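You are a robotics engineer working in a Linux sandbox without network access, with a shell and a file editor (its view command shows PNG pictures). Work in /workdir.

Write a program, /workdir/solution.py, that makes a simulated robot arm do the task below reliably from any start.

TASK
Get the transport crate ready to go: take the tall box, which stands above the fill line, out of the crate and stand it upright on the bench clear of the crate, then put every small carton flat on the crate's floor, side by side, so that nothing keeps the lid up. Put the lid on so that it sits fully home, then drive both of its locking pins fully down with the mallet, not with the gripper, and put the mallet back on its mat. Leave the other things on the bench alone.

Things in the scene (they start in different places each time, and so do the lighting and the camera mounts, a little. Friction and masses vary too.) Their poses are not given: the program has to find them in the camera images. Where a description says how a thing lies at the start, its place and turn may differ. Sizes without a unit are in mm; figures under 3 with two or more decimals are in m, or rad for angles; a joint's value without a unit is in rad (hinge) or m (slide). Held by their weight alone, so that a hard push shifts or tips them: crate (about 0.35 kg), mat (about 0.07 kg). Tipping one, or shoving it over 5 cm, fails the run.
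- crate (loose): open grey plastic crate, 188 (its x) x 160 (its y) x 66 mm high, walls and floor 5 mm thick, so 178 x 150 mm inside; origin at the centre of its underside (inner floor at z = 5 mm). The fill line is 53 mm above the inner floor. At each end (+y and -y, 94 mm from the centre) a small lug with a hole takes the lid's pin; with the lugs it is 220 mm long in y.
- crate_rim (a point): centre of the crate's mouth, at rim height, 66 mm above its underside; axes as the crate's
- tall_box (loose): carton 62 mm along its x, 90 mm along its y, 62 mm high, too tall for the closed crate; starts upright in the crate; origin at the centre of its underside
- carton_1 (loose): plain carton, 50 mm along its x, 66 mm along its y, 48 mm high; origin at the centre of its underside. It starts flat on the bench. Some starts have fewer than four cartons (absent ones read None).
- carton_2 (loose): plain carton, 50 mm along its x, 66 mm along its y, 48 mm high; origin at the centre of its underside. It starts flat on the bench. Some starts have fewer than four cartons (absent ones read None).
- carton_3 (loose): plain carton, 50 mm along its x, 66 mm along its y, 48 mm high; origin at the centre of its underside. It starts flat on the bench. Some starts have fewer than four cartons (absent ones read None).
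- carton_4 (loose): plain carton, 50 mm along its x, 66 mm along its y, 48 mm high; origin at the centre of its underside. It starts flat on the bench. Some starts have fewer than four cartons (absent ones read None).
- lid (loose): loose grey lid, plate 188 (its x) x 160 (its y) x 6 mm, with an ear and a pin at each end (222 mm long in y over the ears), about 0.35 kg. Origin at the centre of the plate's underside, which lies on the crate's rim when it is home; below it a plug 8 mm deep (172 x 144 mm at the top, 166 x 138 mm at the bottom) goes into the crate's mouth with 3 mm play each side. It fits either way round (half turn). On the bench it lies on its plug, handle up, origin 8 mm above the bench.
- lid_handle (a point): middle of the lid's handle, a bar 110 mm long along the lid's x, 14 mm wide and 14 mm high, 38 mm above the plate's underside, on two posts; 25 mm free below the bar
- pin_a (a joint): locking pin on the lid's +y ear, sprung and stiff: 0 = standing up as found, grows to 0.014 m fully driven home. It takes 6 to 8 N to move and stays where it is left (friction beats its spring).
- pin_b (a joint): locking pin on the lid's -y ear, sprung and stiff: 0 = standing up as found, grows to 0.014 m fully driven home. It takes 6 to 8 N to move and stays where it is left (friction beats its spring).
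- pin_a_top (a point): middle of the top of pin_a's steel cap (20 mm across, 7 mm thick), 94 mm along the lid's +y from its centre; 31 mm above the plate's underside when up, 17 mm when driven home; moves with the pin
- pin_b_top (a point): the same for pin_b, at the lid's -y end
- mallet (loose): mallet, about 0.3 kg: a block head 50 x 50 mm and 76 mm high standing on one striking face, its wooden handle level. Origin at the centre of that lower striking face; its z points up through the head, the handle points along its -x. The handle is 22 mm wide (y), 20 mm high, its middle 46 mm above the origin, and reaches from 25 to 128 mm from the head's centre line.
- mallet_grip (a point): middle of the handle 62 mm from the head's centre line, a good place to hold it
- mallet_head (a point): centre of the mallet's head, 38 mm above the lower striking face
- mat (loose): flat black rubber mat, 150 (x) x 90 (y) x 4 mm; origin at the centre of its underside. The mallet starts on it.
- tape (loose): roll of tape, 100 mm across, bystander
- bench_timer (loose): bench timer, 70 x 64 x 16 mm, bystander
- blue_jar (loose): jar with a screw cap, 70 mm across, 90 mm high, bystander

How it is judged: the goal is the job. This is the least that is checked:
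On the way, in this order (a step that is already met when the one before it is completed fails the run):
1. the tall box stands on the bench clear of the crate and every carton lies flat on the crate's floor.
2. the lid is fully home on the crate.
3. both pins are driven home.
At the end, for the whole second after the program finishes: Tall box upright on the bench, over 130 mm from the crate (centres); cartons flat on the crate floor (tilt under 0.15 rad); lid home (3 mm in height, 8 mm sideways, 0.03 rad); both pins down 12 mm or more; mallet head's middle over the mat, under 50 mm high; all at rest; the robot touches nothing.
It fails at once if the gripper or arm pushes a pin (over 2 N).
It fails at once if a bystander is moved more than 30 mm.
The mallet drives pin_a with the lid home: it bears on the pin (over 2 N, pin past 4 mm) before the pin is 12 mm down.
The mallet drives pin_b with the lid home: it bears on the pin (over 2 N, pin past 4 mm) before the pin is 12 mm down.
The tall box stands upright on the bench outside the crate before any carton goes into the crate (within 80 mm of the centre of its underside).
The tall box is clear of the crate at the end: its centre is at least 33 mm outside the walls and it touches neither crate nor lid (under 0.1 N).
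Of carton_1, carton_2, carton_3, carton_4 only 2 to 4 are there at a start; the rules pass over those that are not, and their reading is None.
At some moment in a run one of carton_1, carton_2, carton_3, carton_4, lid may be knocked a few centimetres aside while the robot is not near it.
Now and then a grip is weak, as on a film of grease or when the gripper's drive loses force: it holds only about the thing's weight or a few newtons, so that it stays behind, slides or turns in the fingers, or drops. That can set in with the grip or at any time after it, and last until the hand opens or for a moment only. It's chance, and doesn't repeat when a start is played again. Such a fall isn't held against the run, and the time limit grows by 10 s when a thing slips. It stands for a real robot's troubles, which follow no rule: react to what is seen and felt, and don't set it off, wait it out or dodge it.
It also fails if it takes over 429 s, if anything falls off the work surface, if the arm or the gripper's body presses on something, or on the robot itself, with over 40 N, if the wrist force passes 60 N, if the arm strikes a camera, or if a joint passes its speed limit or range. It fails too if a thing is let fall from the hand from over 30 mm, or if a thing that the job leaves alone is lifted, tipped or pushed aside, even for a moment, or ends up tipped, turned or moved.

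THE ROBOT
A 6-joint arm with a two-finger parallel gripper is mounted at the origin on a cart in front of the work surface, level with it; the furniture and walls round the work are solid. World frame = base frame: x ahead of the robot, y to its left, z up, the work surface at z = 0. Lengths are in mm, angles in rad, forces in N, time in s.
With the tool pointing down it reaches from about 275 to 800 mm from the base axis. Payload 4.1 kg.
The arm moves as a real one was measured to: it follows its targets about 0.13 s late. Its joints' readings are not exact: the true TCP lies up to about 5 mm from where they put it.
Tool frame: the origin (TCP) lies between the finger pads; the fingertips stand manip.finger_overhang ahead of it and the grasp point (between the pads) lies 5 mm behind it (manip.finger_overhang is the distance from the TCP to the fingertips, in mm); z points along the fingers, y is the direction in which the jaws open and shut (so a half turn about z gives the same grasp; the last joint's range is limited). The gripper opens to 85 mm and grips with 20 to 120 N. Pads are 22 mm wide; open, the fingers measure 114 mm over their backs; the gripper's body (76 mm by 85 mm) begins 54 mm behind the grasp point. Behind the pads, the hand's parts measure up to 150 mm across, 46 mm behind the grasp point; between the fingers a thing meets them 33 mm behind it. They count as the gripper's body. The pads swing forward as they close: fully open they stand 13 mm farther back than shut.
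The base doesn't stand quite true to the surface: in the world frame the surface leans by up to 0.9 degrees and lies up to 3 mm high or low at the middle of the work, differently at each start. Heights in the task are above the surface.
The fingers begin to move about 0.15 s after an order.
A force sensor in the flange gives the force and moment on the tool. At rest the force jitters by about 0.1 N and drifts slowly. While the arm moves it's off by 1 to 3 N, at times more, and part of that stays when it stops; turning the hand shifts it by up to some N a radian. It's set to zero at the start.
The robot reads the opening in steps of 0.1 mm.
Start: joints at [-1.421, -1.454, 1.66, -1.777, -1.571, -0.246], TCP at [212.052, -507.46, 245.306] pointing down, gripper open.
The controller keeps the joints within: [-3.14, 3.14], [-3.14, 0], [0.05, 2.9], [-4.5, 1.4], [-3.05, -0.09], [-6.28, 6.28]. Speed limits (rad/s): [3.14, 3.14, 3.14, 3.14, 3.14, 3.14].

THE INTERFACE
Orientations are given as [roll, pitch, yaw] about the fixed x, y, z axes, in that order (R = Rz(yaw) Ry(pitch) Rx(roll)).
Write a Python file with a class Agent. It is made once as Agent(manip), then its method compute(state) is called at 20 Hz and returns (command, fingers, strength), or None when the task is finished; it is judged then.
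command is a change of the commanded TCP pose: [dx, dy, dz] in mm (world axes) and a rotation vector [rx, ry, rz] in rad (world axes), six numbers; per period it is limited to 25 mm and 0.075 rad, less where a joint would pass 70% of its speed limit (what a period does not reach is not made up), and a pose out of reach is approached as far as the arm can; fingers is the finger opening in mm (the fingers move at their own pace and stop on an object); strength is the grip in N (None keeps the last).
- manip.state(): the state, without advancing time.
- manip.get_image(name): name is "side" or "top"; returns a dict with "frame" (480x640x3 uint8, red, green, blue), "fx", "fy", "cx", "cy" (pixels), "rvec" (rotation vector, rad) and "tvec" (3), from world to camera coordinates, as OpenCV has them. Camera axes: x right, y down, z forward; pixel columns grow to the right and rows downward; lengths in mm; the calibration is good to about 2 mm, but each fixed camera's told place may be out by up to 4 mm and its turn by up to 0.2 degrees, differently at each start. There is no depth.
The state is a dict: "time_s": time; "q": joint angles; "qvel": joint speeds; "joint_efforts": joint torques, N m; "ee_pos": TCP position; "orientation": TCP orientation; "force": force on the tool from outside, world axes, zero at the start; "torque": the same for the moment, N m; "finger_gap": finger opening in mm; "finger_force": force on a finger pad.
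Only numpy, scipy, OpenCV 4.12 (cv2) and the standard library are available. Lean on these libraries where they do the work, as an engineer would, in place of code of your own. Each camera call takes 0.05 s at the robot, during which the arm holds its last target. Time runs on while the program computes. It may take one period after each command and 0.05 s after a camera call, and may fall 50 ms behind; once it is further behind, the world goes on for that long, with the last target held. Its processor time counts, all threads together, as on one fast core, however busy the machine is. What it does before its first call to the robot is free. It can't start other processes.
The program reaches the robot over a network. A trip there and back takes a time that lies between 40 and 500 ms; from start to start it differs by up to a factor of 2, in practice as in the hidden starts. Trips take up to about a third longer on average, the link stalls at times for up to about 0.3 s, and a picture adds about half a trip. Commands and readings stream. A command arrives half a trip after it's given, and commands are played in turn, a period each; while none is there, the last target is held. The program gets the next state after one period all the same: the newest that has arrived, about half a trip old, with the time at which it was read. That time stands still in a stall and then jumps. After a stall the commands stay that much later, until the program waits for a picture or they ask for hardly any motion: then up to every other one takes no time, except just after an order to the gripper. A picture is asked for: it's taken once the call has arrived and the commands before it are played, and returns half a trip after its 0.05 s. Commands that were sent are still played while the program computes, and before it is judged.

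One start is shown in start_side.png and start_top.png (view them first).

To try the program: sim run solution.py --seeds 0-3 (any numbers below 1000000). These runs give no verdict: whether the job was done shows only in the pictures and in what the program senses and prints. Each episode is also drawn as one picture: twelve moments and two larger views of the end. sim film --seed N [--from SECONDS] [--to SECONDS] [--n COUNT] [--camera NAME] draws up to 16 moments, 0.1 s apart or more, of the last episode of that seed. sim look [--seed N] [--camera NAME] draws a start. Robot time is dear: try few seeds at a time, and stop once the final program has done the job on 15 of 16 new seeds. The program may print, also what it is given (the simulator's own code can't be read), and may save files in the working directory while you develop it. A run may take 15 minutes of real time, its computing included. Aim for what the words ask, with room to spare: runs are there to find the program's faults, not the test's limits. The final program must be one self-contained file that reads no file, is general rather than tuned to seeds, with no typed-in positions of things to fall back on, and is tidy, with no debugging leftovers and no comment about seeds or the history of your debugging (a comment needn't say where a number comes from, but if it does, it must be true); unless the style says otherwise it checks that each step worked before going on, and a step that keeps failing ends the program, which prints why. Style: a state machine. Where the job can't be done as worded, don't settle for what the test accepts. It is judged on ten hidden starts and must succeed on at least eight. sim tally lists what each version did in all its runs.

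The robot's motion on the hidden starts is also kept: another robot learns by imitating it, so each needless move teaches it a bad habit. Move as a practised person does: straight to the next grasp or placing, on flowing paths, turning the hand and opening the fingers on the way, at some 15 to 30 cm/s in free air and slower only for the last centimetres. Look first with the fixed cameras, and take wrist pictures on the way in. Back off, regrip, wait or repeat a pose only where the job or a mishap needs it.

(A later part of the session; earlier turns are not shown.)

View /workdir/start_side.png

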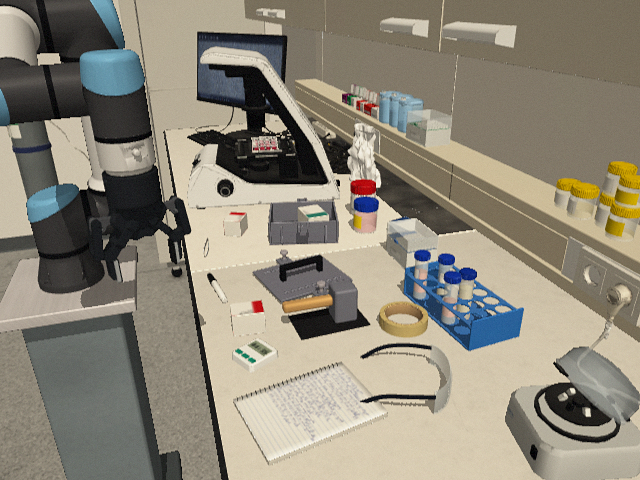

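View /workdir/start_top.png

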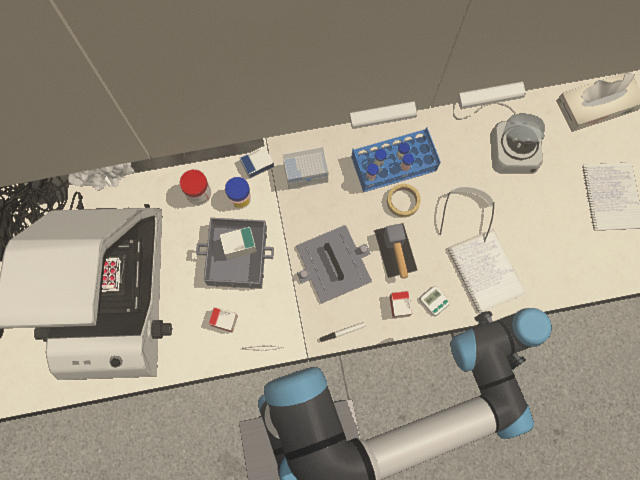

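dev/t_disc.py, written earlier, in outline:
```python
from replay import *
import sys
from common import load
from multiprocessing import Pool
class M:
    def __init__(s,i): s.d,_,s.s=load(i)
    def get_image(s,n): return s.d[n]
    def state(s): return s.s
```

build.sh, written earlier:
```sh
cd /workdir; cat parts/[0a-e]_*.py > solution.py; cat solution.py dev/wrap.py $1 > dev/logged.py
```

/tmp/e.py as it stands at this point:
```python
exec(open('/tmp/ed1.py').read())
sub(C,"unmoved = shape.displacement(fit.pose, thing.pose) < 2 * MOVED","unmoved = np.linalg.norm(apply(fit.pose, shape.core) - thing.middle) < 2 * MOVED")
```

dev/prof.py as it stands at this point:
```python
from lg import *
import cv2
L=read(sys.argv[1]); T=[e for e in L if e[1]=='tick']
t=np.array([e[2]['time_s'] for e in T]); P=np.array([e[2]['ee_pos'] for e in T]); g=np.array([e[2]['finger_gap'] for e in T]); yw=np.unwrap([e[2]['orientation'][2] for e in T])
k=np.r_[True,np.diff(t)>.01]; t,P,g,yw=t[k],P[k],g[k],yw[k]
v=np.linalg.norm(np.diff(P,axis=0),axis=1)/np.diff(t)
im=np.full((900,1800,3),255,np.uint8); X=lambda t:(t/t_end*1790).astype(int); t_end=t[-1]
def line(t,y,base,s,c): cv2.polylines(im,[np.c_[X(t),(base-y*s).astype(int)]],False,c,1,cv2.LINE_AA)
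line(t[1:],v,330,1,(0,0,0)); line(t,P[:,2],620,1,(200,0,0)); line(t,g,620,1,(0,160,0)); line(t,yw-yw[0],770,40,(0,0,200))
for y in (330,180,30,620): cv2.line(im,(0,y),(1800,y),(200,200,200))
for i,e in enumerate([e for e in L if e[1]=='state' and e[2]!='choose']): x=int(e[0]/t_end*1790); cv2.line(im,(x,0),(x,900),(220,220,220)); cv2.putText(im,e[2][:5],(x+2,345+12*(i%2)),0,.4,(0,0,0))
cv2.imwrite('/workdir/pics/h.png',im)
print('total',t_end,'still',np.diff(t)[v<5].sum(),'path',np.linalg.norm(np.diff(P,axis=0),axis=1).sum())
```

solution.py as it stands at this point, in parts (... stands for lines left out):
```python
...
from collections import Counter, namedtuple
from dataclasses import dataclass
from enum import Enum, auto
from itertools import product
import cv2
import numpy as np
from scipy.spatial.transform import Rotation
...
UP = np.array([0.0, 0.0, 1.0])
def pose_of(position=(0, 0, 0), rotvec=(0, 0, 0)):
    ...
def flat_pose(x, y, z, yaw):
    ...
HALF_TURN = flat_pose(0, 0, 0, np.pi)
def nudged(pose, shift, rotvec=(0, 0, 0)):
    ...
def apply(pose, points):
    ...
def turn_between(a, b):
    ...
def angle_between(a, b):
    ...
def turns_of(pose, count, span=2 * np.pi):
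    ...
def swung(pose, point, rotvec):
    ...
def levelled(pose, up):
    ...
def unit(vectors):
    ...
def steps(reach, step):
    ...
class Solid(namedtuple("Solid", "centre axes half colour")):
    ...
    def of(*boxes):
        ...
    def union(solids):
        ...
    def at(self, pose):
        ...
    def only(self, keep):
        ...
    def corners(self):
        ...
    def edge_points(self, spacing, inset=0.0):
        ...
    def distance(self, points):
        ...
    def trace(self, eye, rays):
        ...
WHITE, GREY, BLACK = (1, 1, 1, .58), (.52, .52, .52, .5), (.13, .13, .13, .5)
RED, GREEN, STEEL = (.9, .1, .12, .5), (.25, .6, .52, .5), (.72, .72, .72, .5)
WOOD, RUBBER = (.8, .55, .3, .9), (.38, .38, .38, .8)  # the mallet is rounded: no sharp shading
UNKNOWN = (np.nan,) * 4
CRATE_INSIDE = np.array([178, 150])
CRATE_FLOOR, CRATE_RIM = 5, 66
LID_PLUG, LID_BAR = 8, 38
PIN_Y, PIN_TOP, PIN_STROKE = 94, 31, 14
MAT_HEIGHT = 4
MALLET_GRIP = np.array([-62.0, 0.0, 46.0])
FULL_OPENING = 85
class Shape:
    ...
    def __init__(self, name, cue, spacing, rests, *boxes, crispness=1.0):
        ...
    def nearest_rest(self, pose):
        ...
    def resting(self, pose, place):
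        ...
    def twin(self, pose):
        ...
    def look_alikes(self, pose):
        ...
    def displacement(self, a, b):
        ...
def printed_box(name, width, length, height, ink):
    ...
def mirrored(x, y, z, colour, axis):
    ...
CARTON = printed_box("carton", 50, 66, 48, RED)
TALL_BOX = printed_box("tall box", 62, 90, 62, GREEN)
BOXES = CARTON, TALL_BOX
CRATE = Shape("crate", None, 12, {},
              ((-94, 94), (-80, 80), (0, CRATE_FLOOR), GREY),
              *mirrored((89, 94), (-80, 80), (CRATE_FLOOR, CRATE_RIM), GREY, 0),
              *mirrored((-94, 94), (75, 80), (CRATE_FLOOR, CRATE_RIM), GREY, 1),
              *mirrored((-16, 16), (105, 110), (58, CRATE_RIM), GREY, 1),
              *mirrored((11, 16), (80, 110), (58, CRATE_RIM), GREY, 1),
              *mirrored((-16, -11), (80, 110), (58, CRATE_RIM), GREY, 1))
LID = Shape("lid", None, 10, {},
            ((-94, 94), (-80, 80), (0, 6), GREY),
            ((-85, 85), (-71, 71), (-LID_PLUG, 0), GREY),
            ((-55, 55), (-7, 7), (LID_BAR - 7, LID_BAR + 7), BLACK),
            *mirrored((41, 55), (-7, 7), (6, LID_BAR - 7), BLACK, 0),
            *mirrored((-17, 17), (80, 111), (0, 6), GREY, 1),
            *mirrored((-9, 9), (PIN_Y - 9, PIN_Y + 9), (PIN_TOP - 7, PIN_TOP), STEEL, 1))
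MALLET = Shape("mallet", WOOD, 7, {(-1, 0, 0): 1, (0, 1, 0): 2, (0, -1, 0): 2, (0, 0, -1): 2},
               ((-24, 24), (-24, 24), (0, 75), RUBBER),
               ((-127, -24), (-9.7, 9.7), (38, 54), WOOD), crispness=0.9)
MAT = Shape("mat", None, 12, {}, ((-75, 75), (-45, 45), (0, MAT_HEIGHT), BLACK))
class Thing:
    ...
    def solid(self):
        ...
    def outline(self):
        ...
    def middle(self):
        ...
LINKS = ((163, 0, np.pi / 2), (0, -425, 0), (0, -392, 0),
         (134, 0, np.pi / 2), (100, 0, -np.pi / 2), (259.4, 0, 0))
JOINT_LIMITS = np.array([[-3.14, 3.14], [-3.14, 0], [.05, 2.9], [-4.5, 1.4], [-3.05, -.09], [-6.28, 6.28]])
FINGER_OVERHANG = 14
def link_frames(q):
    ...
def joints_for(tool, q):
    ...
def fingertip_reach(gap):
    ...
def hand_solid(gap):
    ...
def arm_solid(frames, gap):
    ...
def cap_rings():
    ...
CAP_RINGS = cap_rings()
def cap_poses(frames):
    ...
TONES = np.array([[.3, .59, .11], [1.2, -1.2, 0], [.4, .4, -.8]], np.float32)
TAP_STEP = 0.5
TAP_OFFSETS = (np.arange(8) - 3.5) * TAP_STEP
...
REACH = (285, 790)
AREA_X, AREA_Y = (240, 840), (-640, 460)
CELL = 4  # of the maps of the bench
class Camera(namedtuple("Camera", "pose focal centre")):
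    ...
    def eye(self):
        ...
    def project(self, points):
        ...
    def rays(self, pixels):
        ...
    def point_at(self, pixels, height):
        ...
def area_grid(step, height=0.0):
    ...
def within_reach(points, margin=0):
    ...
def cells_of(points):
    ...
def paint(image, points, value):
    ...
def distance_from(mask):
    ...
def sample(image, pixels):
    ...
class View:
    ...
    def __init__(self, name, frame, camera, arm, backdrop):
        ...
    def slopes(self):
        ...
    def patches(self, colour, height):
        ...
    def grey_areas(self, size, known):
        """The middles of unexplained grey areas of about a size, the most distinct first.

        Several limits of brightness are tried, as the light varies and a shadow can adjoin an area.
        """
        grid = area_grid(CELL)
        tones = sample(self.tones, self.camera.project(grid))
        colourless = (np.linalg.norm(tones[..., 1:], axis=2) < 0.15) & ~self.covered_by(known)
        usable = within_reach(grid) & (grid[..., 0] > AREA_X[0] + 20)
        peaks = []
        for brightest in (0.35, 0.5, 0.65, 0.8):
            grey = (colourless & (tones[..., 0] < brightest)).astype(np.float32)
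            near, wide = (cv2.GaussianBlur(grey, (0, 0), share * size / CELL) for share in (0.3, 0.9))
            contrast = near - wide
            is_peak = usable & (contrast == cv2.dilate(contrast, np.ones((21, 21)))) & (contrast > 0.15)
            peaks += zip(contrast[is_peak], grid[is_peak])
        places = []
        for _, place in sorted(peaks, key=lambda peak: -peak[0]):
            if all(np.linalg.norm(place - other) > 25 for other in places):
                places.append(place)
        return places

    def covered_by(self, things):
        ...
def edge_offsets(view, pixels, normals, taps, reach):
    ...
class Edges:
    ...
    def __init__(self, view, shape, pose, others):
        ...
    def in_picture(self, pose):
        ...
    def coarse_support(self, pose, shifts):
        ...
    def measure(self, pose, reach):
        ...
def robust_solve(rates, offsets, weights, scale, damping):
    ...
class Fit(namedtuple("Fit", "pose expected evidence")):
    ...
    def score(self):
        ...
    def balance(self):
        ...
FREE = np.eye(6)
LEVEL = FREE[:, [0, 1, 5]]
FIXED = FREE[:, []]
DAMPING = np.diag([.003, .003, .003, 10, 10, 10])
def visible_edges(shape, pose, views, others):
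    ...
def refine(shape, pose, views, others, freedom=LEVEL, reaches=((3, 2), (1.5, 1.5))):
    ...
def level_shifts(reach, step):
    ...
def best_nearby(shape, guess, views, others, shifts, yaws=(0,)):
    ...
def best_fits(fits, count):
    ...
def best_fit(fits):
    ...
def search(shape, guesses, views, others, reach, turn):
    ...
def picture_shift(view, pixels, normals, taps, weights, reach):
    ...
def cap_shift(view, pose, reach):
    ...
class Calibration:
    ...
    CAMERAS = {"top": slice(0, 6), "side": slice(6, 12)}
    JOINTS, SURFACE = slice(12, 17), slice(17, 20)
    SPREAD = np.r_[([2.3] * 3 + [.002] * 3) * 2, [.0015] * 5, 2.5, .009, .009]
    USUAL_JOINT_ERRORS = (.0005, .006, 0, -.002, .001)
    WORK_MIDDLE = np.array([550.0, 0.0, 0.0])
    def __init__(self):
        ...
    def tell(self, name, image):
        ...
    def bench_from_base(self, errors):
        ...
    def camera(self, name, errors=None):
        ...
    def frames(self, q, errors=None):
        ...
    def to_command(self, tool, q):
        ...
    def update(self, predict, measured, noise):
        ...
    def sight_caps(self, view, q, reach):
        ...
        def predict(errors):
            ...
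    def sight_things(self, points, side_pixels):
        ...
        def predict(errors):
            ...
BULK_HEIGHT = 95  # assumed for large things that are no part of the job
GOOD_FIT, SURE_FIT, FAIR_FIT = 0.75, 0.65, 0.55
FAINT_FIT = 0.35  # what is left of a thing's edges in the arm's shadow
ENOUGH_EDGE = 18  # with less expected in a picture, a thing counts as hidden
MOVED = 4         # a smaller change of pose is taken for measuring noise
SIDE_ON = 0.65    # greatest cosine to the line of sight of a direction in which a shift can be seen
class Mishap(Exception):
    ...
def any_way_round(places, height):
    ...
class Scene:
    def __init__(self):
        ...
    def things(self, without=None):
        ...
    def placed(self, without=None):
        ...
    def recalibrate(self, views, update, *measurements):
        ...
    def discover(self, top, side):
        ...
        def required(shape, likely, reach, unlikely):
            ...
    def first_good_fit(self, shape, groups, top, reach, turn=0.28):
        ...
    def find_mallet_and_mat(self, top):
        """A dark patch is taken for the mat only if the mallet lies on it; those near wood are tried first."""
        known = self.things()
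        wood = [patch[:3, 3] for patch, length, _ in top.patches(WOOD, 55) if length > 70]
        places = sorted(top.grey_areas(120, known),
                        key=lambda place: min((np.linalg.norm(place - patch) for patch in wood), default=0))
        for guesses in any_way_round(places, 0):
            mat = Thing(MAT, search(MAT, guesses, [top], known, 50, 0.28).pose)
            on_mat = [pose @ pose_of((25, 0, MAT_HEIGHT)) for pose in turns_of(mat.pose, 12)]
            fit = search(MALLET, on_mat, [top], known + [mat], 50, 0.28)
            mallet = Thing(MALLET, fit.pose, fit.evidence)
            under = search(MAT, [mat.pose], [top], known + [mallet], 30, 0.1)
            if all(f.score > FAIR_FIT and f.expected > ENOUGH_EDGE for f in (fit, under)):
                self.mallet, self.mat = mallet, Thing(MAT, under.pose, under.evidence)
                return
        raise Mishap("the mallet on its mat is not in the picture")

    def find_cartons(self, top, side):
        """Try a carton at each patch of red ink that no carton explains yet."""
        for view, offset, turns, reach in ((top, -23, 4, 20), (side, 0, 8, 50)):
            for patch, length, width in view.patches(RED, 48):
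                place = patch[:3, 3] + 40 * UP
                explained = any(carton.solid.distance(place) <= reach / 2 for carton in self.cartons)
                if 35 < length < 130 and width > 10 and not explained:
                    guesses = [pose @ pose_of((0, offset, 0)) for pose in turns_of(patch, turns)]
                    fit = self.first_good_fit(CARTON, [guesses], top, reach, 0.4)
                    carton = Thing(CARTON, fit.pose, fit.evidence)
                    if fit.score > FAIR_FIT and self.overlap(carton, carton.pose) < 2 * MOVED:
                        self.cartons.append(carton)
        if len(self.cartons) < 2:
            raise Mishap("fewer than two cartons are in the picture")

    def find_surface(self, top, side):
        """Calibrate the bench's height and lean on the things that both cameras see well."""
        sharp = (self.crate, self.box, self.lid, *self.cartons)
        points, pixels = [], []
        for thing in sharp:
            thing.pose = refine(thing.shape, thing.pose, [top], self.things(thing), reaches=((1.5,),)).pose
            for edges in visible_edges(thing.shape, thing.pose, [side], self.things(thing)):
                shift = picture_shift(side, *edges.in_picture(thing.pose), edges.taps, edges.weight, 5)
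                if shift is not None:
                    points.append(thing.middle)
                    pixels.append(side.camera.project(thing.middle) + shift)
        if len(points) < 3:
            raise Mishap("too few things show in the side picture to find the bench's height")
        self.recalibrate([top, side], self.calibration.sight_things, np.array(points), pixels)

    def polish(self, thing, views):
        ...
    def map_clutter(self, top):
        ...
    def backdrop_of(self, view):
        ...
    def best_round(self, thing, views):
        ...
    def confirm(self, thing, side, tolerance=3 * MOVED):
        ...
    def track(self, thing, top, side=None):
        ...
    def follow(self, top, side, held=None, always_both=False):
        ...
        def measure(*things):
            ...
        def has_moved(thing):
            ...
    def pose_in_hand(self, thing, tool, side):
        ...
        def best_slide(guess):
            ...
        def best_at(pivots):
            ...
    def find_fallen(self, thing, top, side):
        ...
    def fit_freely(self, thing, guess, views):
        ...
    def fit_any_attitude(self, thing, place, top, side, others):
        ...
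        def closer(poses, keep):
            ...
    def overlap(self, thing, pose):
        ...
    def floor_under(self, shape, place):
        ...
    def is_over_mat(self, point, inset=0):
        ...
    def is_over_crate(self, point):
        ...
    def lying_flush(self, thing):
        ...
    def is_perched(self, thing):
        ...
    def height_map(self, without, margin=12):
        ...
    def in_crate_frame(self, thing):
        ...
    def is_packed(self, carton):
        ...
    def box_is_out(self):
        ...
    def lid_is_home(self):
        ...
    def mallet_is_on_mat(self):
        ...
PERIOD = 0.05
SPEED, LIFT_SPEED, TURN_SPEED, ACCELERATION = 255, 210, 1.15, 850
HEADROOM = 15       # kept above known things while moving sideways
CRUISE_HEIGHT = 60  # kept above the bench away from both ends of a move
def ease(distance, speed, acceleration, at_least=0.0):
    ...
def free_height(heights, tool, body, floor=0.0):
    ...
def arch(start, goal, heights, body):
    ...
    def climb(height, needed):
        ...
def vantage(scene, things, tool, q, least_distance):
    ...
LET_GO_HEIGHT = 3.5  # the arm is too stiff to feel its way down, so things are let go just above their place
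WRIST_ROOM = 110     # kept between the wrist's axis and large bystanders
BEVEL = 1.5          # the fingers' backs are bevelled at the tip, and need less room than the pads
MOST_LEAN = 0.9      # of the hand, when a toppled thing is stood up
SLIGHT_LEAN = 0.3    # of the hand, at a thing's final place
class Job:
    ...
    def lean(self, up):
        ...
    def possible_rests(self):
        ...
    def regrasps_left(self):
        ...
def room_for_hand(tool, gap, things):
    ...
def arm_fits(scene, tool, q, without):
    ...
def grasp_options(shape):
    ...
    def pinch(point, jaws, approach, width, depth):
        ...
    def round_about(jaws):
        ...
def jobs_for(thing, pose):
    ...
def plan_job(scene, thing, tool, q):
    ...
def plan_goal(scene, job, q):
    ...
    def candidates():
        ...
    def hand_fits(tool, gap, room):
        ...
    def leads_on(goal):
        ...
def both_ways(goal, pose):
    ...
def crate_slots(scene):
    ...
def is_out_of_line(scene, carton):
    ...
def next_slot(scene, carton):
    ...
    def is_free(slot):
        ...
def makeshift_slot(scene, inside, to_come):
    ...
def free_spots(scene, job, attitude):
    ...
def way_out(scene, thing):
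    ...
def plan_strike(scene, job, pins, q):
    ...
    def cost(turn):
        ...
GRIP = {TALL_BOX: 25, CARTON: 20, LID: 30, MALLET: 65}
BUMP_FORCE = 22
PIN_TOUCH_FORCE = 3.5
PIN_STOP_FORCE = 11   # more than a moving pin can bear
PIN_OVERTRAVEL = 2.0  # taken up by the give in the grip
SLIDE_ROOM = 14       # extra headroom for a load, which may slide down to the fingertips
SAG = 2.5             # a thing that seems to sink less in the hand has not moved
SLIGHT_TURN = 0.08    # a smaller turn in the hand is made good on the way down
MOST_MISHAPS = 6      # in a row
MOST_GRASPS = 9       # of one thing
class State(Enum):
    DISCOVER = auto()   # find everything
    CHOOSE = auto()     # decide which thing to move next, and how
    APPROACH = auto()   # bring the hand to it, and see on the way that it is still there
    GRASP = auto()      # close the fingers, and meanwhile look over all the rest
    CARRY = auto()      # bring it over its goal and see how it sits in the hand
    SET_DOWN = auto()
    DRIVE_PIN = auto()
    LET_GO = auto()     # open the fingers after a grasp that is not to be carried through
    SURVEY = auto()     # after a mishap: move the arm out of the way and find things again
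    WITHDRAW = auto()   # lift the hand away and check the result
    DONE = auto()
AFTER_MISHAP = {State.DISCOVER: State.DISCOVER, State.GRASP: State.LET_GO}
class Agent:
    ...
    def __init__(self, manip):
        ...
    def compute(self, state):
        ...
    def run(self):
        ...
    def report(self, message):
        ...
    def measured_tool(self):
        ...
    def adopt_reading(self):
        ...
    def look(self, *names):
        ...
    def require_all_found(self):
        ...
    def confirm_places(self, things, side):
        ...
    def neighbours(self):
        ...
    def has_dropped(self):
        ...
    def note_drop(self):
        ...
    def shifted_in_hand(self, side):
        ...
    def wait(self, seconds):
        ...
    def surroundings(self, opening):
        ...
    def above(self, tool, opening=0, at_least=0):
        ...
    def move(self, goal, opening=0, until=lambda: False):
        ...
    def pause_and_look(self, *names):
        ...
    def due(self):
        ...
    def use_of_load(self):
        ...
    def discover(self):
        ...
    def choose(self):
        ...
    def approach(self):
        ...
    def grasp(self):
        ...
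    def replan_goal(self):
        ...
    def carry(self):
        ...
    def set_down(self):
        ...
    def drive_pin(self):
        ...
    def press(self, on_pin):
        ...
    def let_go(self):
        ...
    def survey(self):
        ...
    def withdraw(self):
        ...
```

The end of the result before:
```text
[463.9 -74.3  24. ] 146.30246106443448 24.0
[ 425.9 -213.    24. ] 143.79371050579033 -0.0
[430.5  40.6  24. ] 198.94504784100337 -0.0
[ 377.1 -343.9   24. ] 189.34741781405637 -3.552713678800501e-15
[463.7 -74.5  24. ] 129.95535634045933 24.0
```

```bash
cd /workdir && cat > /tmp/e_dup.py <<'EOF'
exec(open('/tmp/ed1.py').read())
between(C,"    def find_cartons(self, top, side):","    def find_surface(",'''    def find_cartons(self, top, side):
        """Try a carton at each patch of red ink that no carton explains yet."""
        def is_new(point, margin):
            return all(carton.solid.distance(point) > margin for carton in self.cartons)

        for view, offset, turns, reach in ((top, -23, 4, 20), (side, 0, 8, 50)):
            for patch, length, width in view.patches(RED, 48):
                if 35 < length < 130 and width > 10 and is_new(patch[:3, 3] + 40 * UP, reach / 2):
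                    guesses = [pose @ pose_of((0, offset, 0)) for pose in turns_of(patch, turns)]
                    fit = self.first_good_fit(CARTON, [guesses], top, reach, 0.4)
                    carton = Thing(CARTON, fit.pose, fit.evidence)
                    band = carton.solid.centre[1]
                    if fit.score > FAIR_FIT and is_new(band, MOVED) and self.overlap(carton, fit.pose) < 2 * MOVED:
                        self.cartons.append(carton)
        if len(self.cartons) < 2:
            raise Mishap("fewer than two cartons are in the picture")

''')
sub(C,"if all(f.score > FAIR_FIT and f.expected > ENOUGH_EDGE for f in (fit, under)):","if under.score > SURE_FIT and fit.score > FAIR_FIT - 0.05 and fit.expected > ENOUGH_EDGE:")
EOF
python3 /tmp/e_dup.py && sh build.sh && python3 -m pyflakes solution.py; awk 'length>116{print FILENAME": "FNR": "length}' parts/*.py; cd dev; export OMP_NUM_THREADS=1 OPENBLAS_NUM_THREADS=1
cat > t_rank.py <<'EOF'
from t_disc import *
def one(i):
    m=M(i); a=Agent(m); a.reading=m.s; a.adopt_reading(); V=a.look('top','side'); sc=a.scene; top=V[0]
    pre={}; po=Scene.polish
    def pol(s,th,v): pre[th]=th.pose; po(s,th,v)
    Scene.polish=pol
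    try: sc.discover(*V)
    except Mishap as e: return '%d FAIL'%i
    Scene.polish=po
    t=sample(top.tones,top.camera.project(apply(sc.lid.pose,[(x,y,6) for x in (-60,0,60) for y in (-50,50)]))[None])[0]
    out='%d n=%d lid bright %.2f chroma %.2f'%(i,len(sc.cartons),np.median(t[:,0]),np.median(np.linalg.norm(t[:,1:],axis=1)))
    # twin margins
    mg=[]
    for th in (sc.box,*sc.cartons):
        F=[refine(th.shape,p,V,sc.things(th),reaches=((2,1.5,1.5),)) for p in (th.pose,th.shape.twin(th.pose))]
        mg.append('%s%.0f/%.0f'%('!' if th.shape.displacement(pre[th],th.pose)>10 else '',F[0].balance,F[1].balance))
    # best score of an unexplained red patch
    rest=[]
    for p,l,w in top.patches(RED,48):
        if all(c.solid.distance(p[:3,3]+40*UP)>10 for c in sc.cartons):
            rest.append('%.0fx%.0f:%.2f'%(l,w,search(CARTON,[q@pose_of((0,-23,0)) for q in turns_of(p,4)],[top],sc.things(),20,.4).score))
    return out+' twin '+' '.join(mg)+' | other red '+' '.join(rest)
for o in Pool(4).map(one,range(int(sys.argv[1]),int(sys.argv[2])),1): print(o)
EOF
python3 t_rank.py 0 75
```

View /workdir/pics/d1.png

```text
0 n=3 lid bright 0.52 chroma 0.02 twin 160/25 189/53 133/30 156/13 | other red 12x6:0.45 14x10:0.45 10x4:0.45 12x12:0.44 12x10:0.45
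1 n=2 lid bright 0.55 chroma 0.06 twin 117/-10 107/-16 168/-22 | other red 8x8:0.37 12x10:0.44 8x4:0.37 12x12:0.37 12x12:0.37 8x6:0.46
2 n=2 lid bright 0.63 chroma 0.04 twin 146/-23 114/28 162/20 | other red 12x8:0.37 12x12:0.38 10x4:0.41 14x12:0.36 12x12:0.38 8x6:0.38
3 n=4 lid bright 0.51 chroma 0.05 twin 177/18 183/50 158/-17 118/-22 206/45 | other red 14x10:0.38 12x12:0.38 14x6:0.38 12x12:0.38 12x12:0.39 6x6:0.42
4 n=3 lid bright 0.70 chroma 0.01 twin 120/-17 114/-69 187/60 185/23 | other red 14x8:0.39 16x14:0.39 8x4:0.44 16x14:0.39 16x16:0.39 8x6:0.43
5 n=4 lid bright 0.66 chroma 0.09 twin 149/-13 131/43 167/76 115/3 213/57 | other red 12x8:0.45 12x12:0.43 12x12:0.44 18x10:0.43 8x6:0.43 14x14:0.44 10x6:0.41
6 n=4 lid bright 0.55 chroma 0.01 twin 120/-5 94/58 123/49 167/50 137/13 | other red 14x10:0.41 14x12:0.41 8x4:0.41 14x12:0.40 14x12:0.42 10x8:0.38
7 n=2 lid bright 0.61 chroma 0.05 twin 146/-21 170/13 222/56 | other red 14x14:0.41 14x12:0.40 14x8:0.39 14x14:0.41 8x6:0.42 14x12:0.41 10x8:0.38
8 n=4 lid bright 0.69 chroma 0.10 twin 123/-55 120/-24 106/40 206/52 207/66 | other red 8x6:0.44 14x14:0.43 16x12:0.44 16x8:0.43 6x4:0.47 14x12:0.44 8x8:0.40
9 n=2 lid bright 0.72 chroma 0.05 twin 150/-5 150/-8 182/52 | other red 16x14:0.43 12x12:0.44 12x8:0.44 12x12:0.44 8x4:0.43 14x12:0.44 8x6:0.42
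10 n=4 lid bright 0.57 chroma 0.04 twin 155/23 197/51 156/2 114/-73 177/51 | other red 10x8:0.39 12x12:0.40 6x4:0.41 12x12:0.41 12x10:0.42 6x6:0.43
11 n=2 lid bright 0.48 chroma 0.05 twin 174/13 202/46 111/-76 | other red 12x8:0.40 10x10:0.40 8x4:0.40 12x10:0.40 12x12:0.40 6x4:0.38 10x6:0.39
12 n=3 lid bright 0.55 chroma 0.02 twin 117/-1 125/-34 112/-33 188/18 | other red 12x8:0.45 12x10:0.46 14x8:0.46 14x12:0.46 12x12:0.46 10x8:0.40
13 n=4 lid bright 0.50 chroma 0.04 twin 122/-75 152/68 167/42 205/59 185/19 | other red 10x8:0.38 12x12:0.41 6x4:0.41 12x12:0.41 14x12:0.41 6x4:0.41 10x8:0.37
14 n=2 lid bright 0.58 chroma 0.04 twin 118/-3 106/44 174/50 | other red 12x6:0.45 12x10:0.45 12x12:0.44 12x10:0.44
15 n=2 lid bright 0.72 chroma 0.06 twin 165/-2 223/50 184/-4 | other red 12x6:0.32 14x12:0.41 8x4:0.40 12x12:0.39 14x12:0.40 8x6:0.38
16 n=3 lid bright 0.63 chroma 0.03 twin 146/-14 183/52 163/85 171/31 | other red 14x8:0.40 12x10:0.39 10x4:0.40 14x12:0.39 12x12:0.40 8x4:0.39 8x6:0.41
17 n=3 lid bright 0.61 chroma 0.03 twin 148/22 !158/62 124/89 184/53 | other red 10x8:0.35 12x10:0.36 10x4:0.41 12x10:0.36 10x10:0.37 6x6:0.43
18 n=4 lid bright 0.55 chroma 0.05 twin 119/-30 182/10 157/-16 221/52 185/10 | other red 14x8:0.36 10x10:0.38 10x6:0.37 12x12:0.37 12x12:0.39 6x6:0.38
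19 n=3 lid bright 0.55 chroma 0.02 twin 171/29 137/-29 162/-3 189/69 | other red 14x8:0.41 14x12:0.36 8x4:0.40 12x12:0.38 12x12:0.40 8x6:0.41
20 n=4 lid bright 0.59 chroma 0.02 twin 193/10 150/46 118/-41 152/21 177/55 | other red 16x10:0.42 16x16:0.44 12x6:0.43 14x14:0.43 14x12:0.43 8x4:0.42 10x6:0.46
21 n=2 lid bright 0.56 chroma 0.03 twin 138/-7 112/25 185/-4 | other red 14x10:0.38 10x8:0.39 14x12:0.38 10x4:0.42 12x12:0.38 8x6:0.43
22 n=3 lid bright 0.60 chroma 0.04 twin 118/-23 133/11 179/30 163/53 | other red 8x6:0.42 12x10:0.38 12x12:0.38 12x10:0.39
23 n=2 lid bright 0.59 chroma 0.04 twin 145/26 185/11 !97/-3 | other red 10x10:0.37 10x6:0.37 10x10:0.37 12x12:0.36
24 n=2 lid bright 0.50 chroma 0.04 twin 145/-11 201/51 192/49 | other red 10x6:0.42 10x10:0.42 12x10:0.42 12x12:0.44
25 n=2 lid bright 0.61 chroma 0.02 twin 189/20 150/6 208/72 | other red 10x10:0.42 14x12:0.42 12x6:0.40 12x12:0.42 14x12:0.42 6x4:0.39 6x6:0.41
26 n=2 lid bright 0.59 chroma 0.04 twin 118/-46 121/-8 157/-6 | other red 12x6:0.39 10x10:0.43 12x12:0.43 12x10:0.43 6x6:0.41
27 n=2 lid bright 0.64 chroma 0.06 twin 141/-17 115/21 217/48 | other red 14x8:0.46 19x13:0.38 10x6:0.46 14x12:0.46 12x12:0.46 8x4:0.44 8x6:0.45
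28 n=2 lid bright 0.55 chroma 0.05 twin 168/33 107/3 177/-1 | other red 10x6:0.40 10x10:0.44 14x12:0.44 12x10:0.43 6x4:0.42 8x6:0.43
29 n=4 lid bright 0.53 chroma 0.03 twin 122/-36 110/-30 164/12 204/61 152/18 | other red 14x6:0.35 12x12:0.40 6x4:0.43 10x10:0.40 12x10:0.41 8x6:0.42
30 n=2 lid bright 0.56 chroma 0.04 twin 145/-14 132/11 189/-10 | other red 12x10:0.39 12x12:0.39 14x6:0.39 12x10:0.39 12x12:0.39 6x6:0.35 8x8:0.43
31 n=2 lid bright 0.46 chroma 0.04 twin 164/14 97/-24 140/-5 | other red 14x8:0.38 12x10:0.38 10x6:0.39 12x10:0.36 12x10:0.35 6x6:0.39
32 n=2 lid bright 0.49 chroma 0.03 twin 120/-35 !109/8 95/13 | other red 12x8:0.46 12x10:0.47 8x4:0.46 12x12:0.47 12x12:0.46
33 n=2 lid bright 0.62 chroma 0.01 twin 180/25 142/71 128/37 | other red 6x6:0.39 12x12:0.39 14x10:0.39 14x12:0.39 6x4:0.39 6x4:0.35 14x14:0.39 8x8:0.42
34 n=2 lid bright 0.70 chroma 0.06 twin 120/-21 158/14 165/27 | other red 18x10:0.44 14x12:0.43 16x8:0.43 16x14:0.43 12x12:0.43 14x4:0.43 14x8:0.41
35 n=4 lid bright 0.62 chroma 0.03 twin 146/16 177/7 179/40 154/60 154/45 | other red 14x10:0.41 12x12:0.42 16x8:0.43 14x12:0.42 14x12:0.42 6x6:0.43 8x8:0.43
36 n=2 lid bright 0.55 chroma 0.03 twin 166/24 126/-17 91/-57 | other red 12x6:0.41 12x10:0.40 12x10:0.41 12x12:0.40 6x4:0.38 6x6:0.38
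37 n=4 lid bright 0.53 chroma 0.05 twin 148/-13 100/10 125/-15 187/57 137/3 | other red 12x10:0.44 14x12:0.44 12x6:0.44 12x12:0.44 14x12:0.44 8x8:0.41
38 n=2 lid bright 0.64 chroma 0.05 twin 152/5 136/-23 149/19 | other red 18x12:0.39 14x12:0.39 14x6:0.39 12x12:0.38 12x12:0.39 10x6:0.43
39 n=4 lid bright 0.59 chroma 0.05 twin 167/33 185/74 117/-19 118/35 184/4 | other red 10x8:0.42 10x10:0.42 6x4:0.43 12x10:0.43 12x12:0.43 8x6:0.42
40 n=3 lid bright 0.53 chroma 0.04 twin 124/-58 !164/61 161/-2 136/63 | other red 6x6:0.43 12x10:0.43 10x8:0.43 12x12:0.43 6x4:0.42 12x12:0.43 6x6:0.34
41 n=2 lid bright 0.56 chroma 0.03 twin 149/-7 181/-2 128/8 | other red 10x8:0.39 10x10:0.44 6x4:0.44 12x10:0.41 12x12:0.43 6x4:0.42 6x6:0.44
42 n=3 lid bright 0.68 chroma 0.02 twin 136/25 221/54 115/4 187/14 | other red 12x10:0.39 16x14:0.39 14x8:0.45 14x12:0.39 16x8:0.43 14x12:0.39 8x6:0.45
43 n=3 lid bright 0.57 chroma 0.05 twin 183/20 118/28 147/15 162/36 | other red 10x6:0.46 10x10:0.46 12x12:0.46 12x12:0.46
44 n=4 lid bright 0.61 chroma 0.02 twin 142/-33 169/68 124/5 177/0 112/3 | other red 12x8:0.35 12x10:0.44 10x4:0.43 12x10:0.43 12x12:0.44 8x6:0.43
45 n=4 lid bright 0.63 chroma 0.06 twin 128/-27 159/59 206/43 135/14 173/47 | other red 8x4:0.42 14x12:0.42 12x12:0.40 14x12:0.42 6x6:0.39
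46 n=2 lid bright 0.57 chroma 0.04 twin 177/25 194/68 199/49 | other red 12x8:0.37 12x10:0.36 14x4:0.36 12x10:0.37 12x12:0.36 10x6:0.39
47 n=3 lid bright 0.60 chroma 0.05 twin 169/-3 112/35 137/-47 183/66 | other red 12x6:0.43 10x10:0.43 12x12:0.43 12x12:0.43 8x8:0.41
48 n=2 lid bright 0.48 chroma 0.03 twin 132/-14 110/2 168/4 | other red 12x6:0.40 14x12:0.37 6x4:0.39 14x12:0.40 12x12:0.38 10x6:0.40
49 n=2 lid bright 0.55 chroma 0.05 twin 122/-32 93/60 146/-13 | other red 6x6:0.39 12x10:0.39 12x12:0.39 12x10:0.39
50 n=2 lid bright 0.34 chroma 0.04 twin 151/29 160/45 141/8 | other red 12x6:0.41 12x12:0.41 6x4:0.41 12x12:0.41 10x10:0.41 6x6:0.40
51 n=4 lid bright 0.66 chroma 0.13 twin 127/27 171/36 144/4 181/50 194/17 | other red 6x6:0.20 18x12:0.43 14x12:0.42 14x12:0.43 16x10:0.42 18x6:0.42 16x14:0.44 10x8:0.41
52 n=2 lid bright 0.61 chroma 0.03 twin 110/10 126/-31 179/-7 | other red 10x6:0.42 12x12:0.42 10x6:0.40 12x10:0.40 12x10:0.40 8x6:0.39
53 n=4 lid bright 0.52 chroma 0.06 twin 128/-10 119/-17 156/-8 219/61 144/2 | other red 6x6:0.44 12x8:0.44 6x4:0.44 12x12:0.44 12x10:0.44 6x4:0.41
54 n=4 lid bright 0.69 chroma 0.02 twin 179/37 139/46 142/-22 219/50 176/-1 | other red 10x8:0.37 12x10:0.37 14x6:0.41 12x12:0.39 14x6:0.41 14x14:0.38 6x6:0.41
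55 n=3 lid bright 0.63 chroma 0.05 twin 125/-22 144/-16 127/-46 163/-18 | other red 6x4:0.31 10x10:0.42 12x10:0.39 12x12:0.44 6x6:0.36
56 n=2 lid bright 0.68 chroma 0.02 twin 139/-8 97/50 198/0 | other red 16x10:0.44 12x12:0.43 10x4:0.44 14x14:0.43 14x14:0.44 10x8:0.41
57 n=3 lid bright 0.63 chroma 0.02 twin 144/-14 151/85 165/7 167/2 | other red 10x6:0.40 10x10:0.40 12x12:0.39 12x12:0.40 6x6:0.40
58 n=3 lid bright 0.43 chroma 0.01 twin 164/14 140/11 90/-57 149/23 | other red 10x8:0.42 10x10:0.41 10x4:0.48 10x10:0.41 12x10:0.47 6x6:0.47
59 n=2 lid bright 0.57 chroma 0.04 twin 149/-9 125/-26 179/23 | other red 12x10:0.45 14x12:0.43 8x6:0.44 14x12:0.44 14x14:0.44 8x8:0.39
60 n=2 lid bright 0.62 chroma 0.04 twin 117/-24 195/52 126/-2 | other red 10x8:0.42 12x12:0.42 10x6:0.42 14x10:0.42 6x4:0.41 14x12:0.40 8x6:0.43
61 n=3 lid bright 0.55 chroma 0.03 twin 112/-19 111/-24 104/-36 104/1 | other red 8x6:0.42 12x12:0.42 8x4:0.43 12x12:0.42 10x10:0.42 6x6:0.49
62 n=2 lid bright 0.52 chroma 0.03 twin 144/-24 110/-74 170/17 | other red 10x6:0.41 12x10:0.41 12x10:0.41 10x10:0.42 6x6:0.41
63 n=2 lid bright 0.51 chroma 0.03 twin 171/3 207/44 117/22 | other red 8x6:0.43 14x12:0.43 10x6:0.44 12x12:0.43 14x12:0.44 8x6:0.38
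64 n=3 lid bright 0.55 chroma 0.02 twin 126/-37 163/31 179/58 211/55 | other red 14x8:0.38 14x12:0.40 10x6:0.41 14x12:0.41 14x14:0.37 8x6:0.42
65 n=3 lid bright 0.63 chroma 0.04 twin 193/13 115/46 214/38 189/-6 | other red 12x6:0.38 12x12:0.37 8x8:0.36 12x10:0.38 8x4:0.36 12x12:0.37 6x6:0.40
66 n=4 lid bright 0.64 chroma 0.07 twin 117/-60 151/7 196/50 153/11 169/52 | other red 12x8:0.41 12x12:0.38 8x6:0.40 12x12:0.40 13x13:0.30 10x6:0.37
67 n=3 lid bright 0.44 chroma 0.03 twin 162/21 178/68 200/37 93/-21 | other red 12x8:0.44 10x10:0.45 8x6:0.45 12x12:0.39 12x10:0.41
68 n=3 lid bright 0.64 chroma 0.10 twin 131/-2 124/17 124/19 135/12 | other red 10x8:0.41 14x12:0.41 10x6:0.41 12x12:0.41 6x4:0.44 12x12:0.41 8x8:0.41
69 n=3 lid bright 0.75 chroma 0.02 twin 115/-29 163/47 163/8 184/51 | other red 8x8:0.41 14x12:0.40 10x8:0.40 12x12:0.40 8x4:0.41 12x10:0.40 6x6:0.41
70 n=2 lid bright 0.57 chroma 0.03 twin 180/7 180/63 167/-13 | other red 14x8:0.43 12x12:0.43 10x4:0.43 16x12:0.43 14x12:0.43 6x4:0.41 8x6:0.39
71 n=4 lid bright 0.63 chroma 0.08 twin 146/7 117/-9 116/-17 164/0 185/20 | other red 10x8:0.40 12x12:0.41 16x8:0.42 14x12:0.41 14x14:0.42 8x8:0.47
72 n=2 lid bright 0.69 chroma 0.08 twin 171/8 133/-29 176/-2 | other red 12x6:0.40 14x12:0.43 6x4:0.42 12x12:0.42 6x4:0.42 14x12:0.41 8x8:0.41
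73 n=2 lid bright 0.71 chroma 0.11 twin 163/3 158/36 164/13 | other red 12x6:0.38 12x12:0.36 8x4:0.38 14x12:0.37 6x4:0.37 14x12:0.37 6x6:0.42
74 n=2 lid bright 0.61 chroma 0.05 twin 186/13 174/43 134/5 | other red 10x8:0.44 10x10:0.41 10x8:0.43 12x12:0.43 8x4:0.41 12x10:0.43 6x6:0.43
```

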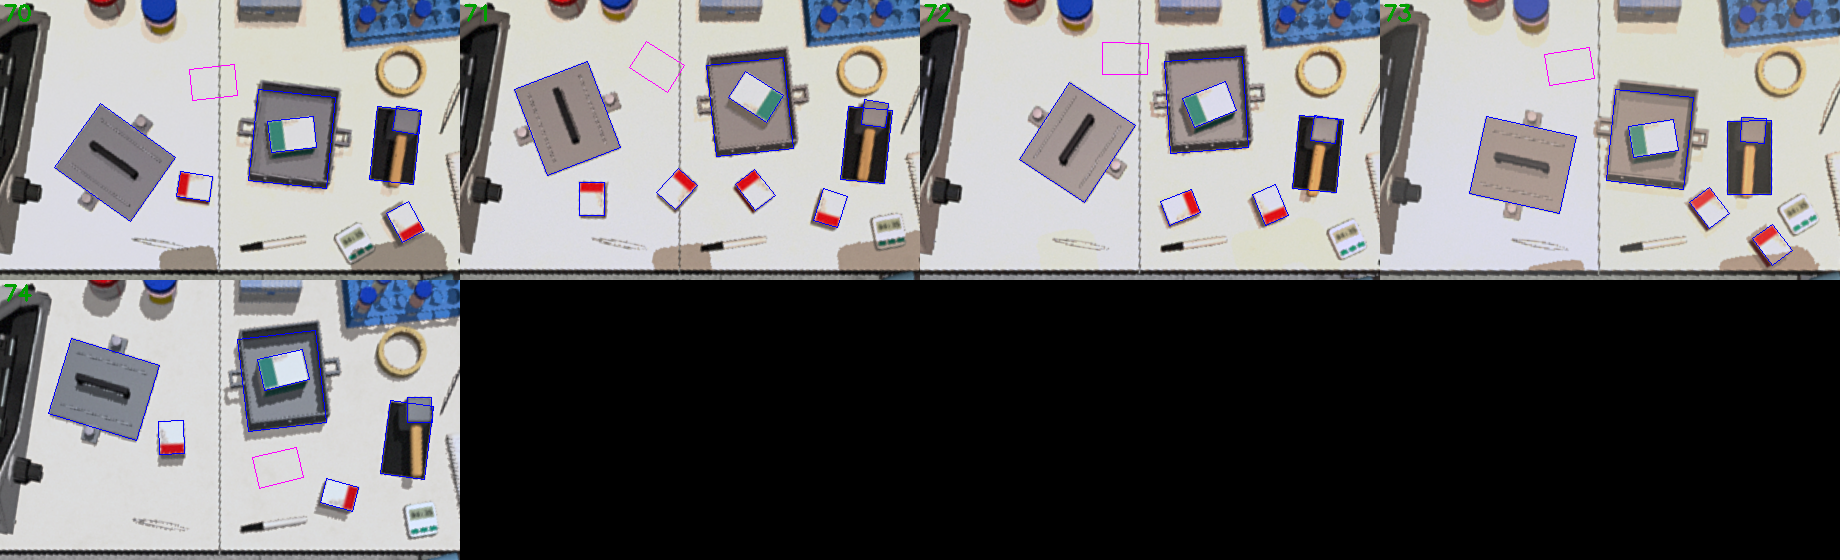

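```bash
cd /workdir && python3 - <<'EOF'
exec(open('/tmp/ed1.py').read())
sub(B,"axis=2) < 0.15) & ~self.covered_by(known)","axis=2) < 0.2) & ~self.covered_by(known)")
EOF
sh build.sh; python3 -m pyflakes solution.py; cd dev; export OMP_NUM_THREADS=1 OPENBLAS_NUM_THREADS=1; python3 t_disc.py 0 75 | awk '{n=gsub(/car /,"car "); printf "%s:%s:%d ",$1,$2,n} /FAIL|inf|None/{print; }'; cd ..; python3 -c "
import cv2,numpy as np
cv2.imwrite('pics/h.png',np.vstack([cv2.imread('pics/film_107_%d.png'%s)[675:] for s in (204,206,207)]))"
```

View /workdir/pics/h.png

```bash
cd /workdir && sim film --seed 204 --from 16 --to 40 --n 12 --camera top
```

```text
0:1.9s:3 1:1.9s:2 2:1.7s:2 3:1.8s:4 4:1.8s:3 5:2.4s:4 6:1.8s:4 7:1.8s:2 8:1.8s:4 9:1.9s:2 10:1.5s:4 11:1.9s:2 12:1.9s:3 13:2.1s:4 14:2.4s:2 15:2.1s:2 16:1.7s:3 17:1.9s:3 18:2.2s:4 19:1.6s:3 20:1.5s:4 21:1.3s:2 22:1.5s:3 23:1.7s:2 24:2.6s:2 25:2.1s:2 26:2.0s:2 27:1.5s:2 28:2.4s:2 29:2.0s:4 30:1.4s:2 31:1.5s:2 32:1.3s:2 33:1.3s:2 34:1.7s:2 35:2.2s:4 36:1.3s:2 37:1.7s:4 38:1.7s:2 39:1.6s:4 40:1.7s:3 41:1.6s:2 42:1.7s:3 43:1.8s:3 44:1.4s:4 45:2.1s:4 46:1.6s:2 47:1.7s:3 48:2.1s:2 49:1.2s:2 50:2.1s:2 51:2.0s:4 52:1.8s:2 53:2.0s:4 54:2.2s:4 55:1.7s:3 56:1.5s:2 57:1.9s:3 58:1.4s:3 59:1.6s:2 60:1.5s:2 61:1.4s:3 62:1.5s:2 63:1.3s:2 64:1.6s:3 65:1.9s:3 66:2.3s:4 67:2.3s:3 68:1.8s:3 69:1.6s:3 70:1.6s:2 71:2.1s:4 72:1.8s:2 73:2.0s:2 74:1.9s:2
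```

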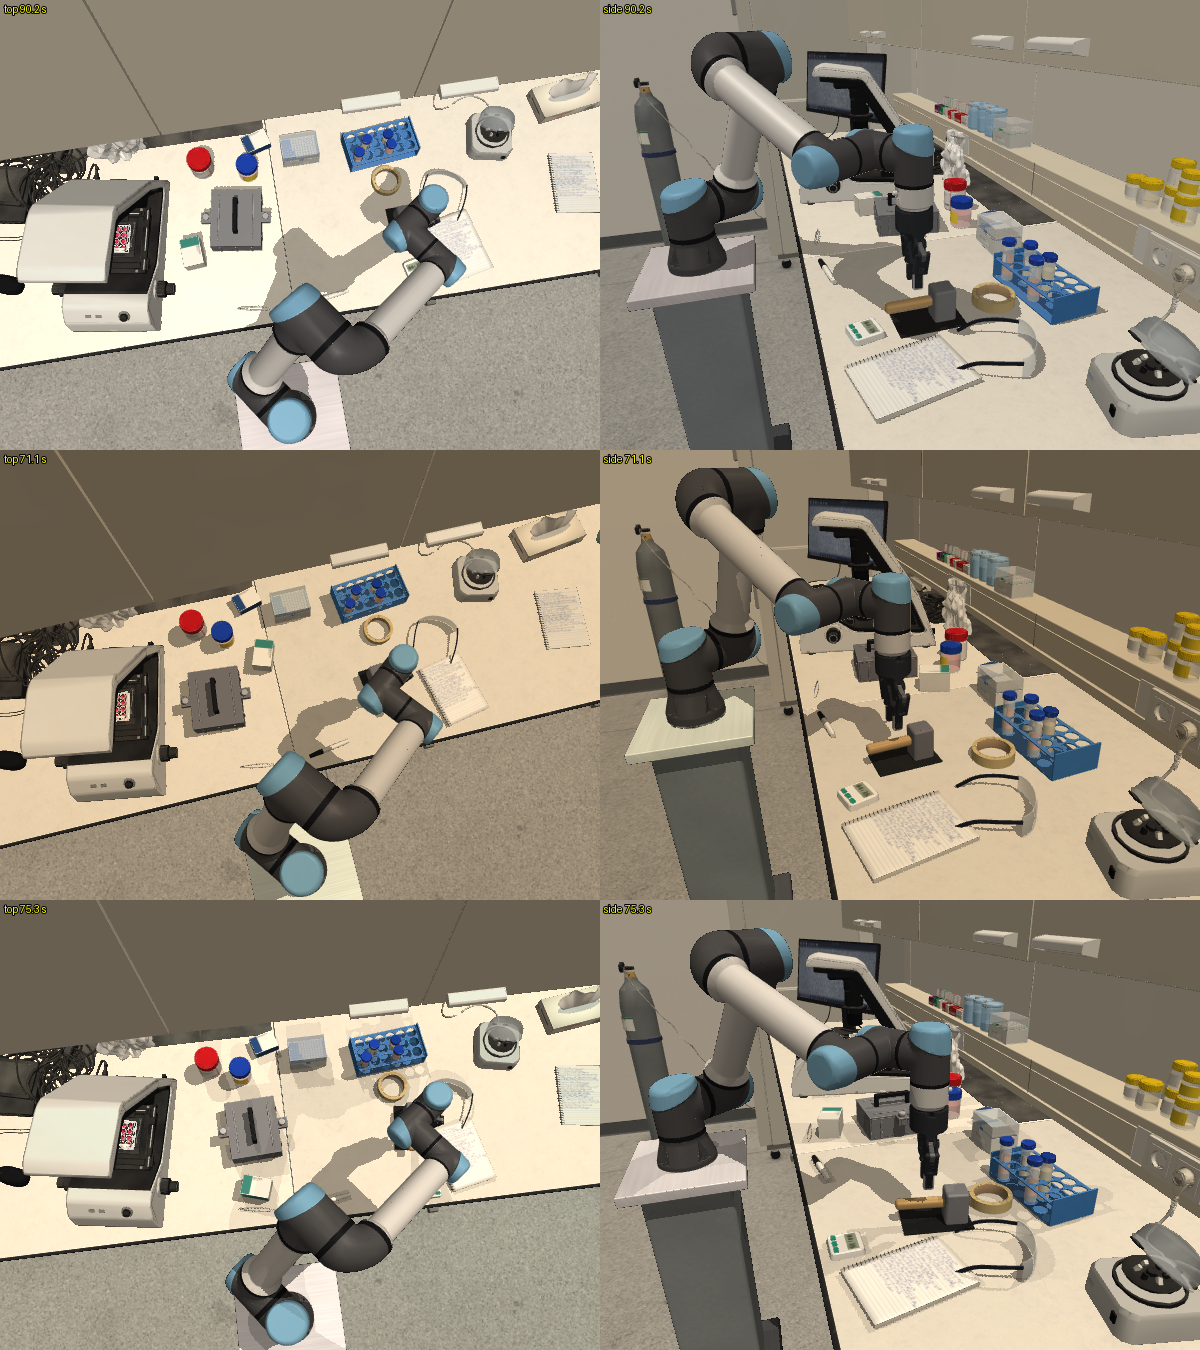

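```text
picture: /workdir/pics/part_1_204.png
```

View /workdir/pics/part_1_204.png

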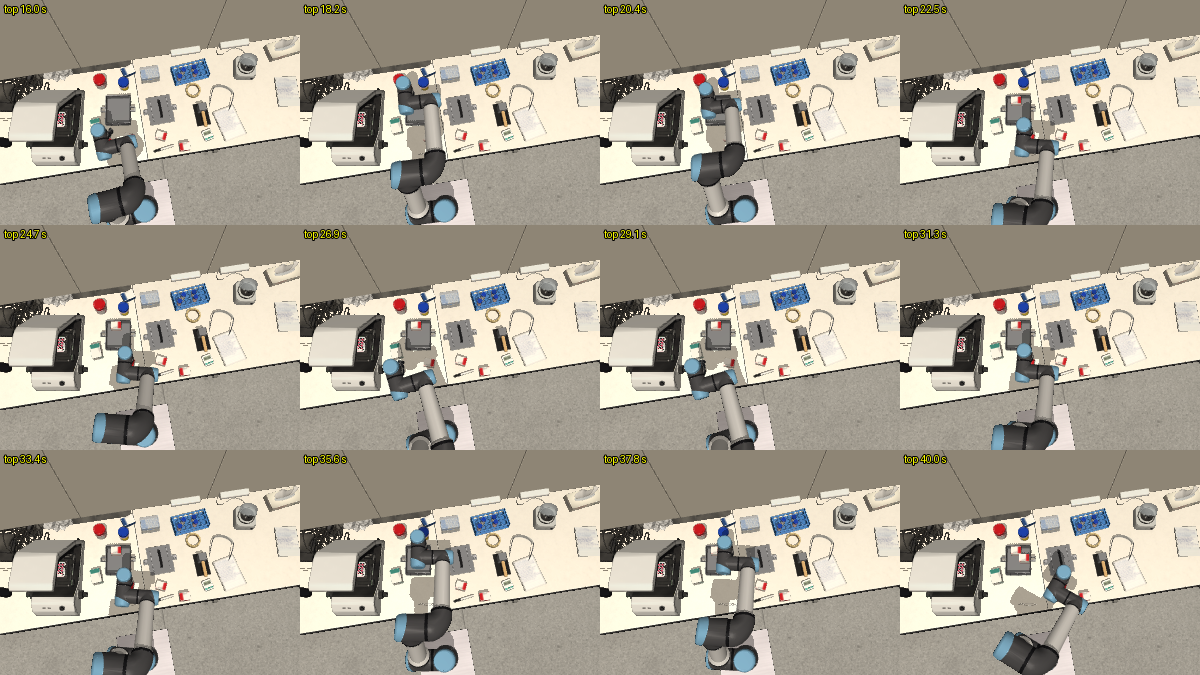

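```bash
cd /workdir && sim film --seed 204 --from 21.5 --to 28 --n 4 --camera top; sim film --seed 204 --from 1 --to 23.5 --n 2 --camera top; python3 -c "
import cv2,glob
for f in sorted(glob.glob('pics/part_*_204.png')): print(f,cv2.imread(f).shape)"
```

```text
picture: /workdir/pics/part_2_204.png
picture: /workdir/pics/part_3_204.png
pics/part_1_204.png (675, 1200, 3)
pics/part_2_204.png (900, 1200, 3)
pics/part_3_204.png (450, 1200, 3)
```

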